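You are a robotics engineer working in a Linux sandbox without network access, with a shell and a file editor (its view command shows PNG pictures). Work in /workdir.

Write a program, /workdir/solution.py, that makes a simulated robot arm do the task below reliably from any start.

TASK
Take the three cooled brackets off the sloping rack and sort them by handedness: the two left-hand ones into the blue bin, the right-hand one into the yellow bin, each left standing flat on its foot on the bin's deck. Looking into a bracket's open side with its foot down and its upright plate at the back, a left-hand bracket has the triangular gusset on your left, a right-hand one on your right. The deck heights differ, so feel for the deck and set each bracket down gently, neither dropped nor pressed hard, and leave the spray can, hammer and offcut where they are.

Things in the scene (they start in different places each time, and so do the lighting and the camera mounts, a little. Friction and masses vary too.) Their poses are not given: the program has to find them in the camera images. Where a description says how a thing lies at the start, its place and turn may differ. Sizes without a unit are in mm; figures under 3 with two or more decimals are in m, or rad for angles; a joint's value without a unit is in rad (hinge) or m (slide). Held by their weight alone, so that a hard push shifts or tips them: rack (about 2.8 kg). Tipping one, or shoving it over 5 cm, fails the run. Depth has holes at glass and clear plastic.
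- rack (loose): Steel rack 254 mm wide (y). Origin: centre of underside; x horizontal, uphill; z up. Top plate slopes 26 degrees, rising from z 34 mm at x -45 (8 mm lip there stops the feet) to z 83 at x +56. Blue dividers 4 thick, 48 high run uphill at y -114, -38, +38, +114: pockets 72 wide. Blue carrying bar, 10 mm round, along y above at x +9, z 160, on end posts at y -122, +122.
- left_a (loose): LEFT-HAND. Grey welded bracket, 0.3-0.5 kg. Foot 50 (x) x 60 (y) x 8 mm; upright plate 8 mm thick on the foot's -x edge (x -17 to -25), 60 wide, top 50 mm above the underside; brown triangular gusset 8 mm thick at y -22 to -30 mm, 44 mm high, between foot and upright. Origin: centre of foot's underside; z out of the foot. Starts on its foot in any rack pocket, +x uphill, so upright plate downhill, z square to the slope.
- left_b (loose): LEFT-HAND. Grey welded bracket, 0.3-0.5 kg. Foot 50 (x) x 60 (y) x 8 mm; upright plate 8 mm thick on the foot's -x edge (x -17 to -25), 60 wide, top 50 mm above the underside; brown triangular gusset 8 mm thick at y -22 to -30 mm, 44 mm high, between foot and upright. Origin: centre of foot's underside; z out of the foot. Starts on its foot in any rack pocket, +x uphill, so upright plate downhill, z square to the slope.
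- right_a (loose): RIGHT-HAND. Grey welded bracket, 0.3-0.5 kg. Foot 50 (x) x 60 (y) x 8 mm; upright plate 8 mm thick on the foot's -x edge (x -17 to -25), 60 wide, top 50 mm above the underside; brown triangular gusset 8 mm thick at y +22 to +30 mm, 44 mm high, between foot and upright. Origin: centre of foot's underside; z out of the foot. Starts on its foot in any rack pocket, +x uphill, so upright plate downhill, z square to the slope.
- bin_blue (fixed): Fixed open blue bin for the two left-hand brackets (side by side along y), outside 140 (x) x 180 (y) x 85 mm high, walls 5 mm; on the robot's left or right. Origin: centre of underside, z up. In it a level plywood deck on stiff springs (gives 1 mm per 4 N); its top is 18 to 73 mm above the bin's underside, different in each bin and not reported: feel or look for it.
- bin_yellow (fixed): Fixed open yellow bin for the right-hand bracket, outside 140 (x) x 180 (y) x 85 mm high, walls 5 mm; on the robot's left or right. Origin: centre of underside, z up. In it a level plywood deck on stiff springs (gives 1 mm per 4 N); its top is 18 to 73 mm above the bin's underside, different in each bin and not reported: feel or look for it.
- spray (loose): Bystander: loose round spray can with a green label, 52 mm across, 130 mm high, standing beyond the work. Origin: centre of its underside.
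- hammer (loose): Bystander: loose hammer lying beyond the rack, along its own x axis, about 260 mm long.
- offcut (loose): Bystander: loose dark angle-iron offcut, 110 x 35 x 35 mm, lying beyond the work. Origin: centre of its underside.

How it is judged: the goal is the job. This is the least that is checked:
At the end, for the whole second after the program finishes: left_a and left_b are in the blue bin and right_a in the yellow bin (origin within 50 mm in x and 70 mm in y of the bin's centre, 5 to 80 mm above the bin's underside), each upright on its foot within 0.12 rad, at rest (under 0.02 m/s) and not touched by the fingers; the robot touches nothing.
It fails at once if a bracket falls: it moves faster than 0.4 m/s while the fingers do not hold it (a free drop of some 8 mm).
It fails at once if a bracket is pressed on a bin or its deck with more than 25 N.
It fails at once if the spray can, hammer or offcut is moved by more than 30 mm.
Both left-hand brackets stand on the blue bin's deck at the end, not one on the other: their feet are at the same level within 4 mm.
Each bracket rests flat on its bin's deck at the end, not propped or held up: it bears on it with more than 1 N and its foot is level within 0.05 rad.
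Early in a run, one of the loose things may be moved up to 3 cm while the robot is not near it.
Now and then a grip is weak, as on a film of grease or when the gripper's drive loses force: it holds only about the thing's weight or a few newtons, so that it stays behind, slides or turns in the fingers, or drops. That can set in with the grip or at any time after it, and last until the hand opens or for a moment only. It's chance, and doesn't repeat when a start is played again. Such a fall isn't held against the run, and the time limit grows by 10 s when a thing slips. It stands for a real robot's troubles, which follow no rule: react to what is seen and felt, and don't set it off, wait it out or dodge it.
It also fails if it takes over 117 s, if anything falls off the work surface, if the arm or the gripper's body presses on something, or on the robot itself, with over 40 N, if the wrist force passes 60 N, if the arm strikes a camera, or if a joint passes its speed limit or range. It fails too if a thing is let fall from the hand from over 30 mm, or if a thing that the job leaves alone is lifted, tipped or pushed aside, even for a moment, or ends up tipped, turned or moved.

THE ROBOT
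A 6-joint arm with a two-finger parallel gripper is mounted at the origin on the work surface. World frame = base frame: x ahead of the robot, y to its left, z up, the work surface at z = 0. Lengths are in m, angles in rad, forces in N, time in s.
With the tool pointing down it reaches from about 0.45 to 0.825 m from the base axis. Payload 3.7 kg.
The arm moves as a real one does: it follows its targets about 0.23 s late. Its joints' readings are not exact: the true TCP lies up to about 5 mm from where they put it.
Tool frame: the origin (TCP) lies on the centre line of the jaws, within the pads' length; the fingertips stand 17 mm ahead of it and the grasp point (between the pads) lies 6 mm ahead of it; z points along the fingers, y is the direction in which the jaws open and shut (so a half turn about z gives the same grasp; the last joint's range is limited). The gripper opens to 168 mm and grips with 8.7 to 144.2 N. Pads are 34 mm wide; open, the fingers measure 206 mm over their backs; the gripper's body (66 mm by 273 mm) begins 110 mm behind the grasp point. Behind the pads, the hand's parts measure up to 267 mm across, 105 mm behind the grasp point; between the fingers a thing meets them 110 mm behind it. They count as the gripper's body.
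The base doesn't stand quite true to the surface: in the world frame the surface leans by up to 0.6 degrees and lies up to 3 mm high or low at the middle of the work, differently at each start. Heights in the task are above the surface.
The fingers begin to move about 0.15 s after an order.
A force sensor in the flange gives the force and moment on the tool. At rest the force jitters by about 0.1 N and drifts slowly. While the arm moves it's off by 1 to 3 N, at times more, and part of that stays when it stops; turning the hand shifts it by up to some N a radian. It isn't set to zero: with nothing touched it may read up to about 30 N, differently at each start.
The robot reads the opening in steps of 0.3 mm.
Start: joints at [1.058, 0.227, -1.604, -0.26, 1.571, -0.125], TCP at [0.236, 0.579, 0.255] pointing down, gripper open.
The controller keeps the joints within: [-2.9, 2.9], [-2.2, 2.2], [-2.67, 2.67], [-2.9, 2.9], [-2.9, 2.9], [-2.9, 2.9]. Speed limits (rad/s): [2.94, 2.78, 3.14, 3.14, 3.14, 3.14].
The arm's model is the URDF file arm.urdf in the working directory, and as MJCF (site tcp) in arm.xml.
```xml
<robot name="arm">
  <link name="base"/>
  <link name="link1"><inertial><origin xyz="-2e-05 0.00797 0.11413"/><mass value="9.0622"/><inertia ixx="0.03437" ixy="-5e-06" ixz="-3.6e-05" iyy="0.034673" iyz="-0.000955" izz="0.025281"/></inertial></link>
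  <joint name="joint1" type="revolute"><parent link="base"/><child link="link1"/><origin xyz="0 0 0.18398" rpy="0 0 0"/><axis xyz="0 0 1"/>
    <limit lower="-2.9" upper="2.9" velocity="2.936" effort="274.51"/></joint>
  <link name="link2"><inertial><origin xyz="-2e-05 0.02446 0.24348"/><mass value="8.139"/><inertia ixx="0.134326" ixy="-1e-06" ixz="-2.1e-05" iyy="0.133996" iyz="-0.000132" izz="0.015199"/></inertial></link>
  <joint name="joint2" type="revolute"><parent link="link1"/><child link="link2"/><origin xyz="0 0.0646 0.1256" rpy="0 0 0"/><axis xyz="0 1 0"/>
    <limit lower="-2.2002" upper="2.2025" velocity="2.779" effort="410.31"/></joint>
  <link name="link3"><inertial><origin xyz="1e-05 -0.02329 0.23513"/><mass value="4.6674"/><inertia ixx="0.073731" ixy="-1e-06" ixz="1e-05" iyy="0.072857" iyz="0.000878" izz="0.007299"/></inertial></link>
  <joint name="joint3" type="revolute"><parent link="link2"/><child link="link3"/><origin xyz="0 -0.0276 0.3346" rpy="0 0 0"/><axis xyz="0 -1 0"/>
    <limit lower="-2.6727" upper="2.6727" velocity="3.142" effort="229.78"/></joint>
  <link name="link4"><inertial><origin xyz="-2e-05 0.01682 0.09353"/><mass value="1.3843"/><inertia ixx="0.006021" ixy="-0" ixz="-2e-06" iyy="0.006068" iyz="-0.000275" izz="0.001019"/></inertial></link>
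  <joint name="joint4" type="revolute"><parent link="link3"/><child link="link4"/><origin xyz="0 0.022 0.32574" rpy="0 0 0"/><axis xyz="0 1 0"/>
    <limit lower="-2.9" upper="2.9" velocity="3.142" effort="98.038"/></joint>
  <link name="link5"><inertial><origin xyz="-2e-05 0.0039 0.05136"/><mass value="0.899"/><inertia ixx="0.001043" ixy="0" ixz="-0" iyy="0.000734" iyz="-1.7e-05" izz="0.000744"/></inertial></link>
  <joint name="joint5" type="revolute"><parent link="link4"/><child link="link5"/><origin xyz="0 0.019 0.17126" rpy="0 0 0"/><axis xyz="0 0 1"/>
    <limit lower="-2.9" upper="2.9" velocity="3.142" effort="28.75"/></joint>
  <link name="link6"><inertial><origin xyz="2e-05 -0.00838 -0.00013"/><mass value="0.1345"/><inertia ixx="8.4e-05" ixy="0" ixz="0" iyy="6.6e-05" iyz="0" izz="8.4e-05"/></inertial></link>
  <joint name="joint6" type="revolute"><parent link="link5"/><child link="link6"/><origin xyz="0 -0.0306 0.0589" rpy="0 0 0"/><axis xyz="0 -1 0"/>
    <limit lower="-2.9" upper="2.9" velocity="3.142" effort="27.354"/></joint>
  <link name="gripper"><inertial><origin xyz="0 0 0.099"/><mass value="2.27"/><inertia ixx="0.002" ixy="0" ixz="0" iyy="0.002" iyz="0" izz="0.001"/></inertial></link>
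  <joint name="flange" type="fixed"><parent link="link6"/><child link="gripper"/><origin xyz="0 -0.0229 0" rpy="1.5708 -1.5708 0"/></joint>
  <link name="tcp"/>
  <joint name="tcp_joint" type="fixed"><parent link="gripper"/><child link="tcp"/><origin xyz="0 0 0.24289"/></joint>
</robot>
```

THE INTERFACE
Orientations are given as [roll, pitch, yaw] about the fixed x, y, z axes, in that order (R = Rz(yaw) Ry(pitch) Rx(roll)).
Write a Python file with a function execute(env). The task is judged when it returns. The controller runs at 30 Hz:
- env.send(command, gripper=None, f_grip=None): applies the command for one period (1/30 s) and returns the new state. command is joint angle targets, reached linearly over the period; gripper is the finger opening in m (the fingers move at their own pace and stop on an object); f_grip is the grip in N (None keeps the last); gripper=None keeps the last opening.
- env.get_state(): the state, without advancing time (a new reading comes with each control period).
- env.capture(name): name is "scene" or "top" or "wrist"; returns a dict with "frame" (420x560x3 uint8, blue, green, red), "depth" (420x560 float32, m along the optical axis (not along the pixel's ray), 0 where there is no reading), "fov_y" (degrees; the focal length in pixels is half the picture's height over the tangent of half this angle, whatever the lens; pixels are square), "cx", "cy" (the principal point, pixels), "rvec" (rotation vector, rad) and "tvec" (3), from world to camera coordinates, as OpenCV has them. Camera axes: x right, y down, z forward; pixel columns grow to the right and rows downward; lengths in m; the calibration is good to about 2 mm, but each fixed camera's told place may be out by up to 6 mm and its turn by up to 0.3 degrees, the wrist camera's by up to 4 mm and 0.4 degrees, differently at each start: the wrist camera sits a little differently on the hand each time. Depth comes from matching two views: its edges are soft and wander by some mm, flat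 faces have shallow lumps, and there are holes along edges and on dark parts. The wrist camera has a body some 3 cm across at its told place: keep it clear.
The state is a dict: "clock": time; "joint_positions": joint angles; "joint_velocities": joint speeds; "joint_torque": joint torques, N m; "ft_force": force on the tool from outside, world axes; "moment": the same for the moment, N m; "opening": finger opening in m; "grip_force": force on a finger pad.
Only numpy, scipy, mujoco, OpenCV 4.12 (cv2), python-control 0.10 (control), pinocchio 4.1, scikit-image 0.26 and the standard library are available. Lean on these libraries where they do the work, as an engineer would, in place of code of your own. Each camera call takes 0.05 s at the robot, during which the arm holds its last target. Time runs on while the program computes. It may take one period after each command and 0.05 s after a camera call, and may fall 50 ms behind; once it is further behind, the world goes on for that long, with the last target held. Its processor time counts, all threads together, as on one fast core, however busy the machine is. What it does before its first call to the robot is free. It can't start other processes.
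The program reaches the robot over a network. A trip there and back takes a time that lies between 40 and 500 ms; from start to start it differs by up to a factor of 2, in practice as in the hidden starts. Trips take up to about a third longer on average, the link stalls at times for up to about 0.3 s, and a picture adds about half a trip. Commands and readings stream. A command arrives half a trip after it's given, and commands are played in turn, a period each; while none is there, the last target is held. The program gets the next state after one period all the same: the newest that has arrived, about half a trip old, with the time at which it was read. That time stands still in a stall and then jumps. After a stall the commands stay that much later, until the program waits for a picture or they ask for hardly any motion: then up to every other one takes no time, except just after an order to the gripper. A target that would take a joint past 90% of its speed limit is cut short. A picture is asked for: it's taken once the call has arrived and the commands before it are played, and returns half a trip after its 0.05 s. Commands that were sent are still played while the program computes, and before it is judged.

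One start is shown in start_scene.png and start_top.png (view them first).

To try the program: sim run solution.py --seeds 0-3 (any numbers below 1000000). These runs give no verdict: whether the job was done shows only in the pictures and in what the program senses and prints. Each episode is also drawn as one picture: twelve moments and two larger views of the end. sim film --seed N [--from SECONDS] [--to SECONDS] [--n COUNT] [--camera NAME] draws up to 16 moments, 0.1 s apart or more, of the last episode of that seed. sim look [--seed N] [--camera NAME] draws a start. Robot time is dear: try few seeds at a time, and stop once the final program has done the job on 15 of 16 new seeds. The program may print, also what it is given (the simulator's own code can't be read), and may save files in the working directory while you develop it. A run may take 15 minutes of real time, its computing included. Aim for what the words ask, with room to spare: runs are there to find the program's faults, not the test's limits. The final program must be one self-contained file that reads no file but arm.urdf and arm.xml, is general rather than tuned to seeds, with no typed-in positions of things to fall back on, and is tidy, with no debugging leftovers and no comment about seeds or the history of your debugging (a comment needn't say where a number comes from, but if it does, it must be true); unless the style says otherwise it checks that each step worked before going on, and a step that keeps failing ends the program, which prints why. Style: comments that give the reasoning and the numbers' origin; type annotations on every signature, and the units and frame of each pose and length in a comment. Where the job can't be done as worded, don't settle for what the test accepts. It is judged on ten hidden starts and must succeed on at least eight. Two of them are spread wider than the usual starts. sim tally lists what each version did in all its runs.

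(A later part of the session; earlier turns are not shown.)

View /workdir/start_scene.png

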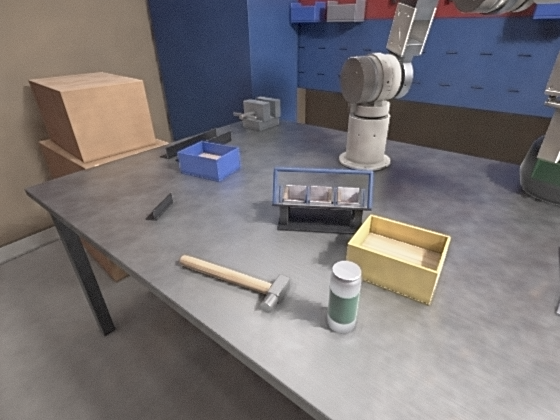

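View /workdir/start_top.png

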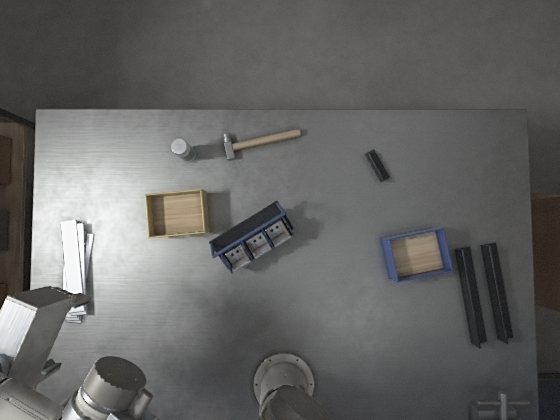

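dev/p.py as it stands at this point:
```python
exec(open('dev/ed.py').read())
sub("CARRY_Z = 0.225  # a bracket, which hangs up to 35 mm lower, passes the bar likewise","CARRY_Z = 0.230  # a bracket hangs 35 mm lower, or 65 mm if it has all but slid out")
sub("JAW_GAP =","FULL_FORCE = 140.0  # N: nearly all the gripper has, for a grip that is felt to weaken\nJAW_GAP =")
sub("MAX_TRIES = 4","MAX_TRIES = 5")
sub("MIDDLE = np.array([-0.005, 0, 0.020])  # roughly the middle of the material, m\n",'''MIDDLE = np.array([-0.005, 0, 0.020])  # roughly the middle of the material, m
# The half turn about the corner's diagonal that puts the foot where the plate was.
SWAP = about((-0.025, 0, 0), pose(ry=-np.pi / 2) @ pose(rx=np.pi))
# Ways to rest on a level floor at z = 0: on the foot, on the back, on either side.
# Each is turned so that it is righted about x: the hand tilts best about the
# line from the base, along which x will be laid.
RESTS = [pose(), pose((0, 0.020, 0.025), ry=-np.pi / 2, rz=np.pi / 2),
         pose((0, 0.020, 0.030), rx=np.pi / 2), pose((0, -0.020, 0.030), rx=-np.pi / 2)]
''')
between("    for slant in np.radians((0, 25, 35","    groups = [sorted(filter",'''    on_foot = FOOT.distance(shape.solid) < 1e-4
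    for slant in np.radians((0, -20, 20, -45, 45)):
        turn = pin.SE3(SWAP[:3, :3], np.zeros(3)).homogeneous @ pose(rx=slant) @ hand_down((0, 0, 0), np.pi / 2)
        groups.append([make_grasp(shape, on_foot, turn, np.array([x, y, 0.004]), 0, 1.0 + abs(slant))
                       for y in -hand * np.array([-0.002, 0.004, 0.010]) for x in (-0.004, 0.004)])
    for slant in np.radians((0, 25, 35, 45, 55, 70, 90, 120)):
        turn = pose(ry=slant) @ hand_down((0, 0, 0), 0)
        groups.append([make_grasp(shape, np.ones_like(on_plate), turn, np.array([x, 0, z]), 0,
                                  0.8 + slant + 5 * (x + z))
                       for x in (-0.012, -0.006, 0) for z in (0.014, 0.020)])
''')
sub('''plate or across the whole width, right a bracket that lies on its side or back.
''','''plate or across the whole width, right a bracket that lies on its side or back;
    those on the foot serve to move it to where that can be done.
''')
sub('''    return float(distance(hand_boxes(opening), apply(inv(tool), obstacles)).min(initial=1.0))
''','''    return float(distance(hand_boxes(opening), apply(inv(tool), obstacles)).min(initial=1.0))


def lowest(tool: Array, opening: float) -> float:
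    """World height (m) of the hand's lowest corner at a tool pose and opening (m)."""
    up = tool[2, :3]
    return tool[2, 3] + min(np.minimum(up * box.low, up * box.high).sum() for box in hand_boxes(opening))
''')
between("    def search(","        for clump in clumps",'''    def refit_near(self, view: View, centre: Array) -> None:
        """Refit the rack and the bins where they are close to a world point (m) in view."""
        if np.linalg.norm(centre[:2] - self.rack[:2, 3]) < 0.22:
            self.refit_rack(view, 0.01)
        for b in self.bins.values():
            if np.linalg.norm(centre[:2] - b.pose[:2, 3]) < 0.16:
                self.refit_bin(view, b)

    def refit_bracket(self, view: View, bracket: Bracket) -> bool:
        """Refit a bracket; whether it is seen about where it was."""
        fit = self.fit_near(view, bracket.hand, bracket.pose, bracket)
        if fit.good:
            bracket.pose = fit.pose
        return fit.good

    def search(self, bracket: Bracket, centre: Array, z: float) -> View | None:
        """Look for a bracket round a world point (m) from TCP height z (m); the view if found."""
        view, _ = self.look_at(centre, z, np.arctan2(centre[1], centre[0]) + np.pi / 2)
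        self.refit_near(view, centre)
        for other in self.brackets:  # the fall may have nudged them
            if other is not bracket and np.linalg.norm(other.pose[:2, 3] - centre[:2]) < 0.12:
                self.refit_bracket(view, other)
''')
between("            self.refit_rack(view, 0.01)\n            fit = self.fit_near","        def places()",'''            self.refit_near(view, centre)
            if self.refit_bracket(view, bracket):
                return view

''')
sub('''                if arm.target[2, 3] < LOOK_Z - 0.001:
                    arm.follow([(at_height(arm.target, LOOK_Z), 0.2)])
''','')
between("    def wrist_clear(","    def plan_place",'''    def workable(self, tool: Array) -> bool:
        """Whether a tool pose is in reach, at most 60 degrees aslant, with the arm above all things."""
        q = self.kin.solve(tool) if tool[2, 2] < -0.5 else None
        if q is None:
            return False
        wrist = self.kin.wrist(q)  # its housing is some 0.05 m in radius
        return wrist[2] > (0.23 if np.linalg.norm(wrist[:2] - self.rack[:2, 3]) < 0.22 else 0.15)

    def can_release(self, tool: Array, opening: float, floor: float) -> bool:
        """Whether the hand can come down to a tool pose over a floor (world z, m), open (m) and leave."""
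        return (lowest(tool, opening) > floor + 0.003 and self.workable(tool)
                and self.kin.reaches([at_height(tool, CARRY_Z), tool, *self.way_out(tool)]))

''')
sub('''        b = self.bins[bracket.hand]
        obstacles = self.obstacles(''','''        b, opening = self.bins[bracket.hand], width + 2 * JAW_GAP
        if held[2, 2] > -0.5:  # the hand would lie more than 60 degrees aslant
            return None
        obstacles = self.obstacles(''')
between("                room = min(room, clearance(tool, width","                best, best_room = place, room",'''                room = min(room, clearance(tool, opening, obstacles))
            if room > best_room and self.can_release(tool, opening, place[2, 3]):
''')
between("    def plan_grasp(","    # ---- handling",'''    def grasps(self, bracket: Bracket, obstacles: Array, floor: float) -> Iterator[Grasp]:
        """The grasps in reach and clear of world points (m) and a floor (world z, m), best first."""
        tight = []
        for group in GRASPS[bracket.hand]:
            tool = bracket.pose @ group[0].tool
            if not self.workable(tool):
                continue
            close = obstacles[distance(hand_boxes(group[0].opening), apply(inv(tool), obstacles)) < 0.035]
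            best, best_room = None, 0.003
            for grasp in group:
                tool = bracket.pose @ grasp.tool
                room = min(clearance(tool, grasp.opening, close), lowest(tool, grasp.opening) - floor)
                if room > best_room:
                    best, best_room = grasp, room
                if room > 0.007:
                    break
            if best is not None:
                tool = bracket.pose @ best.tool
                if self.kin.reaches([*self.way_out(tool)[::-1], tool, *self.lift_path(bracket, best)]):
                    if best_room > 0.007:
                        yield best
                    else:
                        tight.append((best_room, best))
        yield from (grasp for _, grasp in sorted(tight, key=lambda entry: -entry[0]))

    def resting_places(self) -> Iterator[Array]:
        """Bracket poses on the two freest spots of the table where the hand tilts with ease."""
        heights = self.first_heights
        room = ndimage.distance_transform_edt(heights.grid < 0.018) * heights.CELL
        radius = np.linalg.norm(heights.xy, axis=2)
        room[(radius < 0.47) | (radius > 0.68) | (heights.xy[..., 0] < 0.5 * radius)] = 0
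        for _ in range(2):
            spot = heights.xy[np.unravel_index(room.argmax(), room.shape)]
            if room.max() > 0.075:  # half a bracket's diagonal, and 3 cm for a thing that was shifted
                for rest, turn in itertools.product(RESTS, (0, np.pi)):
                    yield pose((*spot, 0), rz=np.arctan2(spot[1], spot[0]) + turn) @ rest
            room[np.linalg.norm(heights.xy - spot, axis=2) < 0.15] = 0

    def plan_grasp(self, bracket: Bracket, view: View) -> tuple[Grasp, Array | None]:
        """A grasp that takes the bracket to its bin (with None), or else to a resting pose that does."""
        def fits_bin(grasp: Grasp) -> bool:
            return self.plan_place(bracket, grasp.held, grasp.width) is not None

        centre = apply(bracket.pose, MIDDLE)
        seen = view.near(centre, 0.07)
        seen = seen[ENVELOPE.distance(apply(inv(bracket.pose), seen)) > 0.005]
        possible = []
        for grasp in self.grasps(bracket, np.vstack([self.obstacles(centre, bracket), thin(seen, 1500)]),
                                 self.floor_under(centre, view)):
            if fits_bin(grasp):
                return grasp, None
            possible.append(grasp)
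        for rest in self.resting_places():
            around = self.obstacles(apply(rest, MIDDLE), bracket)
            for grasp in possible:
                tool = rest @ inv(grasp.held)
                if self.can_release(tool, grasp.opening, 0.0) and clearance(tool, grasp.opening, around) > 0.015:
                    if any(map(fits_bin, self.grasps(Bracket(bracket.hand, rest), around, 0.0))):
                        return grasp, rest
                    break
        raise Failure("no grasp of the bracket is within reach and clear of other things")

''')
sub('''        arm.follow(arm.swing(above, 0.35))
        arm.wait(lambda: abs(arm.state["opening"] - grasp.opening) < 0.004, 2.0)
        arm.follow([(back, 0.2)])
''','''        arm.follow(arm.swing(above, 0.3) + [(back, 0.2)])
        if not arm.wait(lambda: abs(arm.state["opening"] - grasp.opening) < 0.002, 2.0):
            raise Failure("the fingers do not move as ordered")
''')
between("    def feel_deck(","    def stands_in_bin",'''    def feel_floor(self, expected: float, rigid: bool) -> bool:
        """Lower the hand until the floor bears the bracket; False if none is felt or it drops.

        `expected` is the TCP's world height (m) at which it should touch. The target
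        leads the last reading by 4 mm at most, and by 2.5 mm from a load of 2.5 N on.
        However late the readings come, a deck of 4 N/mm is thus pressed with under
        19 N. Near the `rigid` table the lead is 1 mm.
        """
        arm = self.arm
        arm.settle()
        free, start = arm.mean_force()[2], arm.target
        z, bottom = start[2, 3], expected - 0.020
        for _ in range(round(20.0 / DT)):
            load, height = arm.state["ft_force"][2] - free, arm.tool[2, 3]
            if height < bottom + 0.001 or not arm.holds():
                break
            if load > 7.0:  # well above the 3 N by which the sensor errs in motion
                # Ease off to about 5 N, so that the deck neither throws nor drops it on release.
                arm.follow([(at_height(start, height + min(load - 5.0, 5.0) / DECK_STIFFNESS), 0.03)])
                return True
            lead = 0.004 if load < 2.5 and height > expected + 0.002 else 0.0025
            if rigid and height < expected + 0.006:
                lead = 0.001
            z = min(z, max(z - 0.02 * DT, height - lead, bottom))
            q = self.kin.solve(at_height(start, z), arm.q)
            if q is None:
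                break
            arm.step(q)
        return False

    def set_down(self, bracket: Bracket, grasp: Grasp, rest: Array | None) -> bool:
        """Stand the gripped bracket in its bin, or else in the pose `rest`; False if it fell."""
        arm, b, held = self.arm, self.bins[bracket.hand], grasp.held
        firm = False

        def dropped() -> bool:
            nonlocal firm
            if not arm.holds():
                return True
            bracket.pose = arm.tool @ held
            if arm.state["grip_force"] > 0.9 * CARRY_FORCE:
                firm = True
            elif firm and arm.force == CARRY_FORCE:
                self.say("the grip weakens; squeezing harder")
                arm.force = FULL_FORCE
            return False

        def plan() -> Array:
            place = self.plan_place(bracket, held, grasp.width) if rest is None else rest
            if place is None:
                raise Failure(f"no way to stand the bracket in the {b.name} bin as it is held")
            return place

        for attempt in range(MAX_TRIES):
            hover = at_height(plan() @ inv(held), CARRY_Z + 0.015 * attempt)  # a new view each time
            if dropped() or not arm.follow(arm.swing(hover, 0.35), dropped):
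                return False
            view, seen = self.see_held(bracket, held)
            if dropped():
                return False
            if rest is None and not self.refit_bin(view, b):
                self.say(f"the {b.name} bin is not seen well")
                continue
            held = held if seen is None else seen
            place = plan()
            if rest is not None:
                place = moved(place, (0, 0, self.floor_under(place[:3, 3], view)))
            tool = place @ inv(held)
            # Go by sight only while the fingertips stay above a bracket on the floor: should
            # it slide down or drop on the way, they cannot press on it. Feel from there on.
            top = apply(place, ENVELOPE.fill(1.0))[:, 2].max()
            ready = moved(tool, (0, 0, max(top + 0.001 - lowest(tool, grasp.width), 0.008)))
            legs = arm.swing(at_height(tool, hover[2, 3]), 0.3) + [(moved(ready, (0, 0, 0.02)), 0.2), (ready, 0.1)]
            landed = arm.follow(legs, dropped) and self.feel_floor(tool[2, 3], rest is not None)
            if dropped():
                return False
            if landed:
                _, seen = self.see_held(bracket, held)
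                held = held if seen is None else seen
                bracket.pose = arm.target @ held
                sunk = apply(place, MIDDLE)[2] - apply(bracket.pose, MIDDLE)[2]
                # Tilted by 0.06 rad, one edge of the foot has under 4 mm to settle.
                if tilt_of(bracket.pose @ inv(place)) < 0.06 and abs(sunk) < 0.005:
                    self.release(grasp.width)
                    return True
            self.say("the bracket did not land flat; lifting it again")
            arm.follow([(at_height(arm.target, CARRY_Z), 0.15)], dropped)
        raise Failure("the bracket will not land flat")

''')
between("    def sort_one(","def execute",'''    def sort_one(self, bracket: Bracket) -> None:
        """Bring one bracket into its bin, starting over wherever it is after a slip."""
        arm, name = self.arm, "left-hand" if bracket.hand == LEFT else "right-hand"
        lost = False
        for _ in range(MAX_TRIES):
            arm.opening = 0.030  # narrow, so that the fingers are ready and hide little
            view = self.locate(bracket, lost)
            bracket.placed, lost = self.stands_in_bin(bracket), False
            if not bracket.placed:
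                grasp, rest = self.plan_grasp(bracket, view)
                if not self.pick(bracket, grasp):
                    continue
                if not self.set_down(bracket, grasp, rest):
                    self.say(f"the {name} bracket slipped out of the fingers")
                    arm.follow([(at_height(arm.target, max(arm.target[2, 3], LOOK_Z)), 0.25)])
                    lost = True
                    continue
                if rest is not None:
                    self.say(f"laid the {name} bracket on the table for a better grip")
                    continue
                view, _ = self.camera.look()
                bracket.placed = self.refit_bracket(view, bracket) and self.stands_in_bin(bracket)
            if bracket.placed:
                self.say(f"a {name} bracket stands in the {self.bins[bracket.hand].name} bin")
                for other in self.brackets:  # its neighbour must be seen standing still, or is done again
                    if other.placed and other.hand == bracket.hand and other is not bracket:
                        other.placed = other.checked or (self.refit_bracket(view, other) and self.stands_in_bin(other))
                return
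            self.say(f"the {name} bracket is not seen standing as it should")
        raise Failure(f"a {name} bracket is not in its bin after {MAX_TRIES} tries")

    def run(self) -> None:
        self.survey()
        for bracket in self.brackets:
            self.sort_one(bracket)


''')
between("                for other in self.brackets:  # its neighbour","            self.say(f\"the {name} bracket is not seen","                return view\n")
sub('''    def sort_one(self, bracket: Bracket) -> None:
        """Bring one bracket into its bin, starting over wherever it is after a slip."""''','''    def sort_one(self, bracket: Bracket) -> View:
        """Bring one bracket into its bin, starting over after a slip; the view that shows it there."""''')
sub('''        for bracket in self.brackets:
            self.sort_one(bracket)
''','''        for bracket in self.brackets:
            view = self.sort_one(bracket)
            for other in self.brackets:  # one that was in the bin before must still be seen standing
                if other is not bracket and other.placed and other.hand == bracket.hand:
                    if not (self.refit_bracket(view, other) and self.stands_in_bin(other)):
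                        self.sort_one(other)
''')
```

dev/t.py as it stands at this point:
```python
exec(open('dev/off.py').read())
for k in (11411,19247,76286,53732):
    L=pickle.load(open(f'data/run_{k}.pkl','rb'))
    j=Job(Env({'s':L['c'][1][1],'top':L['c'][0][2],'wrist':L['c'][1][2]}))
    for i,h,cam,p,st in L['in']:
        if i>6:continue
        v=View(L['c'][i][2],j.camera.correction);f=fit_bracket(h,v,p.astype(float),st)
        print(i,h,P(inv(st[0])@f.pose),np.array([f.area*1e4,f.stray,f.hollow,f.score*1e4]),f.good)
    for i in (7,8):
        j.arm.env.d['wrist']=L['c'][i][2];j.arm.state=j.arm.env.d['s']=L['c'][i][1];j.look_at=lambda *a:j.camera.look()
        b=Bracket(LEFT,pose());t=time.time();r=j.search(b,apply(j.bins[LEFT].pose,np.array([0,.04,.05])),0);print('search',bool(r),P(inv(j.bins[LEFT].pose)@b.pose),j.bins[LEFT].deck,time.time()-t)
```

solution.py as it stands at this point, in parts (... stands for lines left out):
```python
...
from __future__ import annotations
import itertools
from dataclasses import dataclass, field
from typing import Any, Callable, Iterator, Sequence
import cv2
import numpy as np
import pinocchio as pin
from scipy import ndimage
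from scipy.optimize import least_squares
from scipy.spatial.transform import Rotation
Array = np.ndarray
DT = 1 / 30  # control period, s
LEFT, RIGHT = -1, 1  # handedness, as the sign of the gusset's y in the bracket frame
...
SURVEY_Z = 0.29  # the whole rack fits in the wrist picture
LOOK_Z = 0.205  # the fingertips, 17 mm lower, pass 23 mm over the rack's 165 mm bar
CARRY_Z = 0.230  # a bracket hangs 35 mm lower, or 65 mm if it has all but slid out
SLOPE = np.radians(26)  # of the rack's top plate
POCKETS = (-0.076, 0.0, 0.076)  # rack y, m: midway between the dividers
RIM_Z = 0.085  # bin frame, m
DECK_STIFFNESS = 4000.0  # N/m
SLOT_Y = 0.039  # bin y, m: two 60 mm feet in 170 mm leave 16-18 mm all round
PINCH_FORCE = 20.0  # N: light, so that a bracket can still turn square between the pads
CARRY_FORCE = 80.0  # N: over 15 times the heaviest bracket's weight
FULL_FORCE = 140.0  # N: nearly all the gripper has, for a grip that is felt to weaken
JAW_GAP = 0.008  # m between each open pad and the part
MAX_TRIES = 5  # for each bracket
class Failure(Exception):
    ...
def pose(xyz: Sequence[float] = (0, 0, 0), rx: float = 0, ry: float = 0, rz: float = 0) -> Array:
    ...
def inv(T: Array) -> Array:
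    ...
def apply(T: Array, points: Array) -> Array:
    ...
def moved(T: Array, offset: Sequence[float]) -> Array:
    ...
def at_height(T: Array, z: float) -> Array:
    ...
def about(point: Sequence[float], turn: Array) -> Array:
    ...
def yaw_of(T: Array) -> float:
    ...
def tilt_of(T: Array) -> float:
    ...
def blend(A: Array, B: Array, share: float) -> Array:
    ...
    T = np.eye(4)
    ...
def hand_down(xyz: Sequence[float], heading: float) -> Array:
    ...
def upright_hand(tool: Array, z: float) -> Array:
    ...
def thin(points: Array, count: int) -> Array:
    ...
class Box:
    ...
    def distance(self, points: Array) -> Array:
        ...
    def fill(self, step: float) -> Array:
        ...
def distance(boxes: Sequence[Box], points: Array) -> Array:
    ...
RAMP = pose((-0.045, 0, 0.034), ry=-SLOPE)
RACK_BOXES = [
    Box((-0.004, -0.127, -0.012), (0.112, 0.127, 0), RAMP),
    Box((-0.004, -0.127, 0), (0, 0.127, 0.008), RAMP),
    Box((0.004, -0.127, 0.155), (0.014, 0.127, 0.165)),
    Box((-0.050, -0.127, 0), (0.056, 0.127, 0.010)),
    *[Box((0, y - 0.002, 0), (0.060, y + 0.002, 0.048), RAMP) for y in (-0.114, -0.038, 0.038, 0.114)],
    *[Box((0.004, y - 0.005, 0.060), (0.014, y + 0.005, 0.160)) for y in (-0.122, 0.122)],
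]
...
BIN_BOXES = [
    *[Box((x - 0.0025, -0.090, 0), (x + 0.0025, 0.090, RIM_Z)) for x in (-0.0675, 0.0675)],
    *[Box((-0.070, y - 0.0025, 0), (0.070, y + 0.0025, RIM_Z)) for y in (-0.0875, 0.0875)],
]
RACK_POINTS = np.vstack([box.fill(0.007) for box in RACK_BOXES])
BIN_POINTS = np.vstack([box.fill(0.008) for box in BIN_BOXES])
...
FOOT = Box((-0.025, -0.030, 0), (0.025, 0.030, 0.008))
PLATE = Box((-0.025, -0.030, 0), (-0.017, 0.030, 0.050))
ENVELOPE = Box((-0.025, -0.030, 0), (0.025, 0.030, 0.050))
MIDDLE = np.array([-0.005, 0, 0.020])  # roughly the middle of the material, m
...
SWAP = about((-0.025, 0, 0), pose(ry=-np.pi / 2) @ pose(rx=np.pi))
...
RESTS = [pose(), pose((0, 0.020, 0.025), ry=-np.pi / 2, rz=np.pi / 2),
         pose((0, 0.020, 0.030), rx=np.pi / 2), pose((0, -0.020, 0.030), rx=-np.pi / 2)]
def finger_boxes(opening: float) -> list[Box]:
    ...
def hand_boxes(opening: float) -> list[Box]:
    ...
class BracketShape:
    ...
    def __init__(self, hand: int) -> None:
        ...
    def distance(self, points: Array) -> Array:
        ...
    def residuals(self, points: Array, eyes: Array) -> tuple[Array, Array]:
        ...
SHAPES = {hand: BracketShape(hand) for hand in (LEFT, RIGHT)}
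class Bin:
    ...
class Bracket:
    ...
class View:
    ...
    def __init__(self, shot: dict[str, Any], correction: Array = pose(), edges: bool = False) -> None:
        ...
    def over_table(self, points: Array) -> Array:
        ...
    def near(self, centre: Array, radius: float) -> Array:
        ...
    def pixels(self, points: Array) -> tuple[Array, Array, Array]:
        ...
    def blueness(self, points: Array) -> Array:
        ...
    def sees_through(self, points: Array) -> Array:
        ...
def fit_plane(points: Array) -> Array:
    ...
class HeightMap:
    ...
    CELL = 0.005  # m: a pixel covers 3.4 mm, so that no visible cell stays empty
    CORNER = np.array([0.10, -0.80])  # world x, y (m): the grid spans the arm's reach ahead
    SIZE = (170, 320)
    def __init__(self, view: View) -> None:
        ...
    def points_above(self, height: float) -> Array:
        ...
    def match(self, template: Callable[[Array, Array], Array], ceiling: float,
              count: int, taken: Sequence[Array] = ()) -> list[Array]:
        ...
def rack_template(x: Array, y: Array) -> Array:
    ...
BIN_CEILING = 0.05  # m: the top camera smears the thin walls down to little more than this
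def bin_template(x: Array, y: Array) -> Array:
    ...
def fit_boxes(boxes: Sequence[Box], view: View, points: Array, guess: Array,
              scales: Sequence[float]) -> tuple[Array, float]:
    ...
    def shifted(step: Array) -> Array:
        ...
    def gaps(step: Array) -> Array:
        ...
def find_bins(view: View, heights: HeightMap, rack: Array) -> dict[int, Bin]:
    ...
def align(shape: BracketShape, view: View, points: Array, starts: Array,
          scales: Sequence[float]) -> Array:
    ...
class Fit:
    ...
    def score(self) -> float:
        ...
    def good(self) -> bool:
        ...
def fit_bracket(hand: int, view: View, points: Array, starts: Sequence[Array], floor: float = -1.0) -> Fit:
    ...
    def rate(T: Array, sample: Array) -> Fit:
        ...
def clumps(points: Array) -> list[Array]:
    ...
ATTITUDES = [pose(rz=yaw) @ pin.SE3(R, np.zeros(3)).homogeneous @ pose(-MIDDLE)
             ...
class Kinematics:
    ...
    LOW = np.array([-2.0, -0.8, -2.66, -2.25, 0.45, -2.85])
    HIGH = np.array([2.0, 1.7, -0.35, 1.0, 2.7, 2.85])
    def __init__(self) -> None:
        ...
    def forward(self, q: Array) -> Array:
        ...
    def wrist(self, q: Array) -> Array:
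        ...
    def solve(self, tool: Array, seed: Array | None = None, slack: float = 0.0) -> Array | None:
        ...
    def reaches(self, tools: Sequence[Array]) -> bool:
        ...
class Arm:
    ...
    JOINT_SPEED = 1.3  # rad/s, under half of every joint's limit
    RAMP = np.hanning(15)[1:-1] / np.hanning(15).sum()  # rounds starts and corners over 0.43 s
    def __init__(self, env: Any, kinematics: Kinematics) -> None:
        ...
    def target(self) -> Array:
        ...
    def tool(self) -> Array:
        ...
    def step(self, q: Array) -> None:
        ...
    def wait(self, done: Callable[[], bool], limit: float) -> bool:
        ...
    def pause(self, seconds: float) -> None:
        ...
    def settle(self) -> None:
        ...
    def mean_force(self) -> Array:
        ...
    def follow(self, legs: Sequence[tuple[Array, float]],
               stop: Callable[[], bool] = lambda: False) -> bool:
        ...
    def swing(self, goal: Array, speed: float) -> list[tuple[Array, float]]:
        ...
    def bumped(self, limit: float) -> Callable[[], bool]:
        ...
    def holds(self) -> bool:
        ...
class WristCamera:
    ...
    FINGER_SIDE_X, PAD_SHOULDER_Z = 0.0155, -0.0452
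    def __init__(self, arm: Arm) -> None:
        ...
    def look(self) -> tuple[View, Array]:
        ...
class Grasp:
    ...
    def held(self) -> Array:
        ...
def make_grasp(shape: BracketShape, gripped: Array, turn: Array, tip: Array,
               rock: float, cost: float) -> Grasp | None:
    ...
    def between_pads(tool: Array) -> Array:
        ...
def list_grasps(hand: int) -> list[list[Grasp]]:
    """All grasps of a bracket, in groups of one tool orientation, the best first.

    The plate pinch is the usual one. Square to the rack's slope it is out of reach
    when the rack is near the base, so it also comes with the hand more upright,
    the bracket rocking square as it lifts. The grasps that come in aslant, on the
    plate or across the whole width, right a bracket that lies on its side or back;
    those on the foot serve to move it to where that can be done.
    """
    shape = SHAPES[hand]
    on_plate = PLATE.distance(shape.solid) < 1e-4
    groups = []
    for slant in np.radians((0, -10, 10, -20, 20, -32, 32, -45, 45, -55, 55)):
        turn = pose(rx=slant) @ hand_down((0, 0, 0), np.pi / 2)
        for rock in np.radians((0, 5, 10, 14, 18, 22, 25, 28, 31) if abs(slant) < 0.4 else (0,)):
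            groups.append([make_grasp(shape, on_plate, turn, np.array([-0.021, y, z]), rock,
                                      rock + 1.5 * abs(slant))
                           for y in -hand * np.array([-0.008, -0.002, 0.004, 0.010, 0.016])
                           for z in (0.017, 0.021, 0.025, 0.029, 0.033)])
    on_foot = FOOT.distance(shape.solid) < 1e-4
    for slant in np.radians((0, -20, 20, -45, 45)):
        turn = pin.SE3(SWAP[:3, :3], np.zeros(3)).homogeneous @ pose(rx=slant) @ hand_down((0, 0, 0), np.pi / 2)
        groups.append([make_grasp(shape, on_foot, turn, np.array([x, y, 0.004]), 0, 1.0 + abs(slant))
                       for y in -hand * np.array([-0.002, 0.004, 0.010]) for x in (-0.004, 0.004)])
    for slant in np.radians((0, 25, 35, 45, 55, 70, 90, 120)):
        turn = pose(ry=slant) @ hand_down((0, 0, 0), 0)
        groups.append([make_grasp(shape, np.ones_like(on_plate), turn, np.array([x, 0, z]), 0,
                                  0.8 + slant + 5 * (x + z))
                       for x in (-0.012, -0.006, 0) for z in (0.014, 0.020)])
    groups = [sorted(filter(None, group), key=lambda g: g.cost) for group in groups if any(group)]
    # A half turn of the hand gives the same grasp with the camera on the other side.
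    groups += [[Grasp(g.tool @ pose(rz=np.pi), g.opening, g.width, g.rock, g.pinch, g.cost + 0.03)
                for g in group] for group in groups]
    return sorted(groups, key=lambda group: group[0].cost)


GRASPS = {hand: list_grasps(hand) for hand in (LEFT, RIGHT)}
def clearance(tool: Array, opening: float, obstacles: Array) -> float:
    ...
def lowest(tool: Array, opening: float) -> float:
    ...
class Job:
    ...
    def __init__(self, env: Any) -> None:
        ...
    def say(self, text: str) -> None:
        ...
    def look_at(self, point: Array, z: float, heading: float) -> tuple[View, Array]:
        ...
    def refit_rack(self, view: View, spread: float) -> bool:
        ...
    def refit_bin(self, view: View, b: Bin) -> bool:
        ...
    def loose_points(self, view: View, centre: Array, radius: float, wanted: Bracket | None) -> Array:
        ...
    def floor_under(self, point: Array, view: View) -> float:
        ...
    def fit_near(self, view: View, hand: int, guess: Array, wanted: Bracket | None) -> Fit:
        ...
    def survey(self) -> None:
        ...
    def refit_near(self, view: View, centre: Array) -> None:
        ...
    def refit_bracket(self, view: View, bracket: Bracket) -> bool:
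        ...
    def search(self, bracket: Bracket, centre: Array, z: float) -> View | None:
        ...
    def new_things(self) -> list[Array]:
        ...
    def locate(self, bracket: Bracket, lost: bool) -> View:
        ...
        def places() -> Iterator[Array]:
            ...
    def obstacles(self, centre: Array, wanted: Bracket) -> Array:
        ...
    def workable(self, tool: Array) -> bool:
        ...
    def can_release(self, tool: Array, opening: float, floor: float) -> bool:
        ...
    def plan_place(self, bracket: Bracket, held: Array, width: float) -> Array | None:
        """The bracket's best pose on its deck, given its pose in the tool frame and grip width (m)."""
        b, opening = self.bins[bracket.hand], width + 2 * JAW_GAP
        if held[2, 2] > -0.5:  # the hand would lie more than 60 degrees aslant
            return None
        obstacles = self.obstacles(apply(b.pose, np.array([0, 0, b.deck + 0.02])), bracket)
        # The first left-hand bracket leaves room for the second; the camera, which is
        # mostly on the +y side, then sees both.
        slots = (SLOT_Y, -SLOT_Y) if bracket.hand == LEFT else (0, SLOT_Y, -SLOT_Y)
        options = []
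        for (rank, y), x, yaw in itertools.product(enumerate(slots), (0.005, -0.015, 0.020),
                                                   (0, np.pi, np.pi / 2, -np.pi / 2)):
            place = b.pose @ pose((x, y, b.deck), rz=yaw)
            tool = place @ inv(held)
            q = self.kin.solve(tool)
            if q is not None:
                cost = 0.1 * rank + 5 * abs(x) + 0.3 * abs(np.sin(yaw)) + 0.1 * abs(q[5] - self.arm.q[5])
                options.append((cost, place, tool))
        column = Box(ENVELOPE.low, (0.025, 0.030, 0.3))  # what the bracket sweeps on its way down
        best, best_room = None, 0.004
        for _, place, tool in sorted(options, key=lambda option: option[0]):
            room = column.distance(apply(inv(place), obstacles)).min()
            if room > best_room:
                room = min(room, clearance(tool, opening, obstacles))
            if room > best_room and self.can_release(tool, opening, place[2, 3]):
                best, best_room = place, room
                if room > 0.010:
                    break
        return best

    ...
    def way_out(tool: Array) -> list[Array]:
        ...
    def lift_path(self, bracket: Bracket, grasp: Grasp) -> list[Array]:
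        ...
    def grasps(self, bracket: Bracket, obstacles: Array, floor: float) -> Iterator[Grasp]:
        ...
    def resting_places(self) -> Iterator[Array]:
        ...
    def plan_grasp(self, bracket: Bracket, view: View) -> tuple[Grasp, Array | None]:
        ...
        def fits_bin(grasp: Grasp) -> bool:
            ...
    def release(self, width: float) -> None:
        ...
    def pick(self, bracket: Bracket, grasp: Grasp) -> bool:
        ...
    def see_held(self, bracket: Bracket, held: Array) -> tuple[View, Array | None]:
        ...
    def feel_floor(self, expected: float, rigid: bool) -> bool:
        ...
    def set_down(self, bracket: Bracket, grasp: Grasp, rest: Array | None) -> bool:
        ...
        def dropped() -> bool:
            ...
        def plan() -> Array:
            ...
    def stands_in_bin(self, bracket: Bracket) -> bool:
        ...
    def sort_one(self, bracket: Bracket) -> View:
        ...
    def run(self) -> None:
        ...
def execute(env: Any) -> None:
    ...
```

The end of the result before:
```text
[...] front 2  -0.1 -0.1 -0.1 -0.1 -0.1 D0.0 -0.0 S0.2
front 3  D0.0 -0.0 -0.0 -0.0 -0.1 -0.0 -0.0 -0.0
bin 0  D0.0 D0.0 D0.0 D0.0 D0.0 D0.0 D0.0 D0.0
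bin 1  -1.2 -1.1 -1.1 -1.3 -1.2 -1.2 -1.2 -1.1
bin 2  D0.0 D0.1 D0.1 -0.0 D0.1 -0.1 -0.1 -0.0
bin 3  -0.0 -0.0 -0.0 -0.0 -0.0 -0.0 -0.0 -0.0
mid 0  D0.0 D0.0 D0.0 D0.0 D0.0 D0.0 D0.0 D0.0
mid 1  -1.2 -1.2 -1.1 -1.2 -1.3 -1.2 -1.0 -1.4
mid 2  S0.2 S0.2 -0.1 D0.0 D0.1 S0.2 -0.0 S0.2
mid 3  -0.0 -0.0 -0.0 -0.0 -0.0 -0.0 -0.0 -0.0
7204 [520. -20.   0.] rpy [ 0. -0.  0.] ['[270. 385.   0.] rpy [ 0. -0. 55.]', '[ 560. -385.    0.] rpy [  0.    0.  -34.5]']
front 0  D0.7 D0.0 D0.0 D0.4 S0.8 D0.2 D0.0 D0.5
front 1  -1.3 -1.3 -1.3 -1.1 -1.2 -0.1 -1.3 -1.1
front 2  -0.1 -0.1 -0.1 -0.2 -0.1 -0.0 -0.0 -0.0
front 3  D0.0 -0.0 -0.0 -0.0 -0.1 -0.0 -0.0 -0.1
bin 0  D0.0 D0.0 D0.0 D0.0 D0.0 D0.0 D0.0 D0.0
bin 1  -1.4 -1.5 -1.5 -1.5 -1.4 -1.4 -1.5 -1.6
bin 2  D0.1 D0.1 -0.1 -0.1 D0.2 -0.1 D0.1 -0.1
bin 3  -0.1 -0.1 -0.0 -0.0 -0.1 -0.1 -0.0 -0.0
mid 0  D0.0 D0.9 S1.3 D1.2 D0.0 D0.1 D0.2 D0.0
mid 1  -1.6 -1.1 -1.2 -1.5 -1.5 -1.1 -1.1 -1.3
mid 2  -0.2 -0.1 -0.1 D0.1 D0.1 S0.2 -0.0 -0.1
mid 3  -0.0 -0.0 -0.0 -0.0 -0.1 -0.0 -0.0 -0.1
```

```bash
cd /workdir; cat > dev/p.py <<'E'
exec(open('dev/ed.py').read())
sub("(0.005, -0.015, 0.020)","(0.005, 0, -0.015, 0.020)")
sub("5 * abs(x)","5 * abs(x - 0.005)")
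sub("-32, 32, -45, 45, -55, 55))","-32, 32, -38, 38, -45, 45, -55, 55, -75, 75, -90, 90))")
sub("(0.017, 0.021, 0.025, 0.029, 0.033)","(0.017, 0.021, 0.025, 0.029, 0.033, 0.037)")
sub("    groups = [sorted(filter",'''    for slant in np.radians((70, 90, 110)):  # over the gusset, on the plate's back and the foot's edge
        turn = pose(rx=-hand * slant) @ hand_down((0, 0, 0), np.pi / 2)
        groups.append([make_grasp(shape, np.ones_like(on_plate), turn, np.array([0, 0, 0.008]), 0, 2.5)])
    groups = [sorted(filter''')
E
python3 dev/p.py; cat > dev/t.py <<'E'
exec(open('dev/off.py').read())
for g in GRASPS[LEFT]:
    if g[0].rock==0 and abs(pin.rpy.matrixToRpy(g[0].tool[:3,:3])[2])<4:print(len(g),P(g[0].tool),'z',g[0].tool[:3,2].round(2),round(g[0].cost,2),round(g[0].width,3))
for k in (11411,7204):
  L=pickle.load(open(f'data/run_{k}.pkl','rb'))
  j=Job(Env({'s':L['c'][1][1],'top':L['c'][0][2],'wrist':L['c'][1][2]}))
  for i,r in enumerate(j.resting_places()):
    b=Bracket(LEFT,r);G=list(j.grasps(b,j.obstacles(apply(r,MIDDLE),b),0))
    print(i//2%4,P(r),[(round(np.degrees(np.arccos(-g.held[2,2]))),j.plan_place(b,g.held,g.width) is not None) for g in G if g.held[2,2]<-.5 and g.rock==0][:8])
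E
OMP_NUM_THREADS=1 python3 dev/t.py | awk 'NR%2==0 || /\(|\[\]/'
```

```text
18 [-21.   4.  34.] rpy [180.  -0.  90.] z [ 0. -0. -1.] 0.0 0.008
18 [-21.    7.   37.7] rpy [180.  10.  90.] z [ 0.   -0.17 -0.98] 0.26 0.008
18 [-21.    7.   37.7] rpy [-180.  -10.  -90.] z [ 0.   -0.17 -0.98] 0.29 0.008
21 [-21.    9.8  41. ] rpy [180.  20.  90.] z [ 0.   -0.34 -0.94] 0.55 0.008
21 [-21.    9.8  41. ] rpy [-180.  -20.  -90.] z [ 0.   -0.34 -0.94] 0.58 0.008
5 [-12.  -0.  31.] rpy [180.  -0.   0.] z [ 0. -0. -1.] 0.81 0.06
20 [-21.   13.   39.4] rpy [180.  32.  90.] z [ 0.   -0.53 -0.85] 0.86 0.008
20 [-21.   13.   39.4] rpy [-180.  -32.  -90.] z [ 0.   -0.53 -0.85] 0.89 0.008
4 [13.  4.  4.] rpy [ 90.   0. -90.] z [-1.  0.  0.] 1.01 0.008
17 [-21.   14.5  42.4] rpy [180.  38.  90.] z [ 0.   -0.62 -0.79] 1.05 0.008
4 [-21.    5.5  46.4] rpy [-180.  -38.   90.] z [ 0.    0.62 -0.79] 1.09 0.008
18 [-21.  10.  41.] rpy [180.  45.  90.] z [ 0.   -0.71 -0.71] 1.2 0.008
5 [-4.8  0.  29.4] rpy [180.  25.   0.] z [-0.42 -0.   -0.91] 1.25 0.06
2 [-21.   4.  49.] rpy [-180.  -45.   90.] z [ 0.    0.71 -0.71] 1.35 0.008
6 [12.   9.8  4. ] rpy [ 90.   0. -70.] z [-0.94 -0.34  0.  ] 1.38 0.008
5 [-2.2  0.  27.9] rpy [180.  35.   0.] z [-0.57 -0.   -0.82] 1.42 0.06
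5 [-2.2  0.  27.9] rpy [-180.  -35. -180.] z [-0.57 -0.   -0.82] 1.45 0.06
15 [-21.   11.9  38.8] rpy [180.  55.  90.] z [ 0.   -0.82 -0.57] 1.48 0.008
5 [ 0.  0. 26.] rpy [180.  45.   0.] z [-0.71 -0.   -0.71] 1.6 0.06
5 [ 1.9  0.  23.8] rpy [180.  55.   0.] z [-0.82 -0.   -0.57] 1.77 0.06
3 [16. 10.  4.] rpy [ 90.   0. -45.] z [-0.71 -0.71  0.  ] 1.81 0.008
15 [-21.    8.4  37.4] rpy [180.  75.  90.] z [ 0.   -0.97 -0.26] 1.96 0.008
6 [ 4.   0.  19.8] rpy [180.  70.   0.] z [-0.94 -0.   -0.34] 2.03 0.06
15 [-21.   9.  33.] rpy [135.  90.  45.] z [ 0. -1. -0.] 2.36 0.008
15 [-21.   9.  33.] rpy [-155.8  -90.  -114.2] z [ 0. -1. -0.] 2.39 0.008
1 [ -0.  -16.   13.8] rpy [-180.  -70.   90.] z [ 0.    0.94 -0.34] 2.5 0.05
1 [ -0.  -16.    2.2] rpy [ -0. -70. -90.] z [0.   0.94 0.34] 2.5 0.05
1 [ -0. -17.   8.] rpy [ 155.8   90.  -114.2] z [ 0.  1. -0.] 2.53 0.05
6 [ 2.7 -0.   5.5] rpy [ -0.  60. 180.] z [-0.87 -0.    0.5 ] 2.9 0.06
0 [ 300. -365.    0.] rpy [  0.    0.  -50.6] [(0, True), (0, True), (10, True), (10, True), (10, True), (10, True), (20, True), (20, True)]
0 [ 300. -365.    0.] rpy [  0.   -0.  129.4] [(0, True), (0, True), (10, True), (10, True), (10, True), (10, True), (20, True), (20, True)]
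1 [ 315.5 -352.3   25. ] rpy [ -0.  -90.   39.4] [(35, True), (35, True), (45, False), (45, False), (55, False), (55, False)]
1 [ 284.5 -377.7   25. ] rpy [   0.   -90.  -140.6] [(35, True), (35, True), (45, False), (45, False), (55, False), (55, False)]
2 [ 315.5 -352.3   30. ] rpy [ 90.    0.  -50.6] [(32, True), (32, True), (38, True), (38, True), (45, True), (45, True), (55, False), (55, False)]
2 [ 284.5 -377.7   30. ] rpy [ 90.   -0.  129.4] [(32, True), (32, True), (38, True), (38, True), (45, True), (45, True), (55, False), (55, False)]
3 [ 284.5 -377.7   30. ] rpy [-90.    0.  -50.6] [(38, True), (38, True), (32, True), (32, True)]
3 [ 315.5 -352.3   30. ] rpy [-90.   -0.  129.4] [(38, True), (38, True), (32, True), (32, True)]
0 [ 400. -250.    0.] rpy [  0.   0. -32.] [(0, True), (0, True), (10, True), (10, True), (10, True), (10, True), (20, True), (20, True)]
0 [ 400. -250.    0.] rpy [  0.  -0. 148.] [(0, True), (0, True), (10, True), (10, True), (10, True), (10, True), (20, True), (20, True)]
1 [ 410.6 -233.    25. ] rpy [ -0. -90.  58.] [(35, True), (35, True), (45, False), (45, False), (55, False), (55, False)]
1 [ 389.4 -267.    25. ] rpy [   0.  -90. -122.] [(55, False), (55, False)]
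2 [ 410.6 -233.    30. ] rpy [ 90.   0. -32.] [(32, True), (32, True), (38, True), (38, True), (45, True), (45, True), (55, False), (55, False)]
2 [ 389.4 -267.    30. ] rpy [ 90.  -0. 148.] [(38, True), (38, True), (45, True), (45, True), (55, False), (55, False)]
3 [ 389.4 -267.    30. ] rpy [-90.   0. -32.] []
3 [ 410.6 -233.    30. ] rpy [-90.  -0. 148.] [(38, True), (38, True), (32, True), (32, True)]
0 [270. 385.   0.] rpy [ 0. -0. 55.] [(0, True), (0, True), (10, True), (10, True), (10, True), (10, True), (20, True), (20, True)]
0 [270. 385.   0.] rpy [   0.    0. -125.] [(0, True), (0, True), (10, True), (10, True), (10, True), (10, True), (20, True), (20, True)]
1 [253.6 396.5  25. ] rpy [ -0. -90. 145.] [(45, False), (55, False), (55, False)]
1 [286.4 373.5  25. ] rpy [  0. -90. -35.] [(55, False)]
2 [253.6 396.5  30. ] rpy [90. -0. 55.] [(38, True), (45, True), (45, True), (55, False), (55, False)]
2 [286.4 373.5  30. ] rpy [  90.    0. -125.] [(55, False), (55, True)]
3 [286.4 373.5  30. ] rpy [-90.  -0.  55.] []
3 [253.6 396.5  30. ] rpy [ -90.    0. -125.] []
0 [ 560. -385.    0.] rpy [  0.    0.  -34.5] [(0, True), (0, True), (10, True), (10, True), (10, True), (10, True), (20, True), (20, True)]
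0 [ 560. -385.    0.] rpy [  0.   -0.  145.5] [(0, True), (0, True), (10, True), (10, True), (10, True), (10, True), (20, True), (20, True)]
1 [ 571.3 -368.5   25. ] rpy [ -0.  -90.   55.5] [(45, False), (45, False), (55, False), (55, False), (35, True), (35, True)]
1 [ 548.7 -401.5   25. ] rpy [   0.   -90.  -124.5] [(35, True), (35, True), (45, False), (45, False), (55, False), (55, False)]
2 [ 571.3 -368.5   30. ] rpy [ 90.    0.  -34.5] [(32, True), (32, True), (38, True), (38, True), (45, True), (45, True), (55, False), (55, False)]
2 [ 548.7 -401.5   30. ] rpy [ 90.   -0.  145.5] [(32, True), (32, True), (38, True), (38, True), (45, True), (45, True), (55, False), (55, False)]
3 [ 548.7 -401.5   30. ] rpy [-90.    0.  -34.5] []
3 [ 571.3 -368.5   30. ] rpy [-90.   -0.  145.5] [(38, True), (38, True), (32, True), (32, True)]
```

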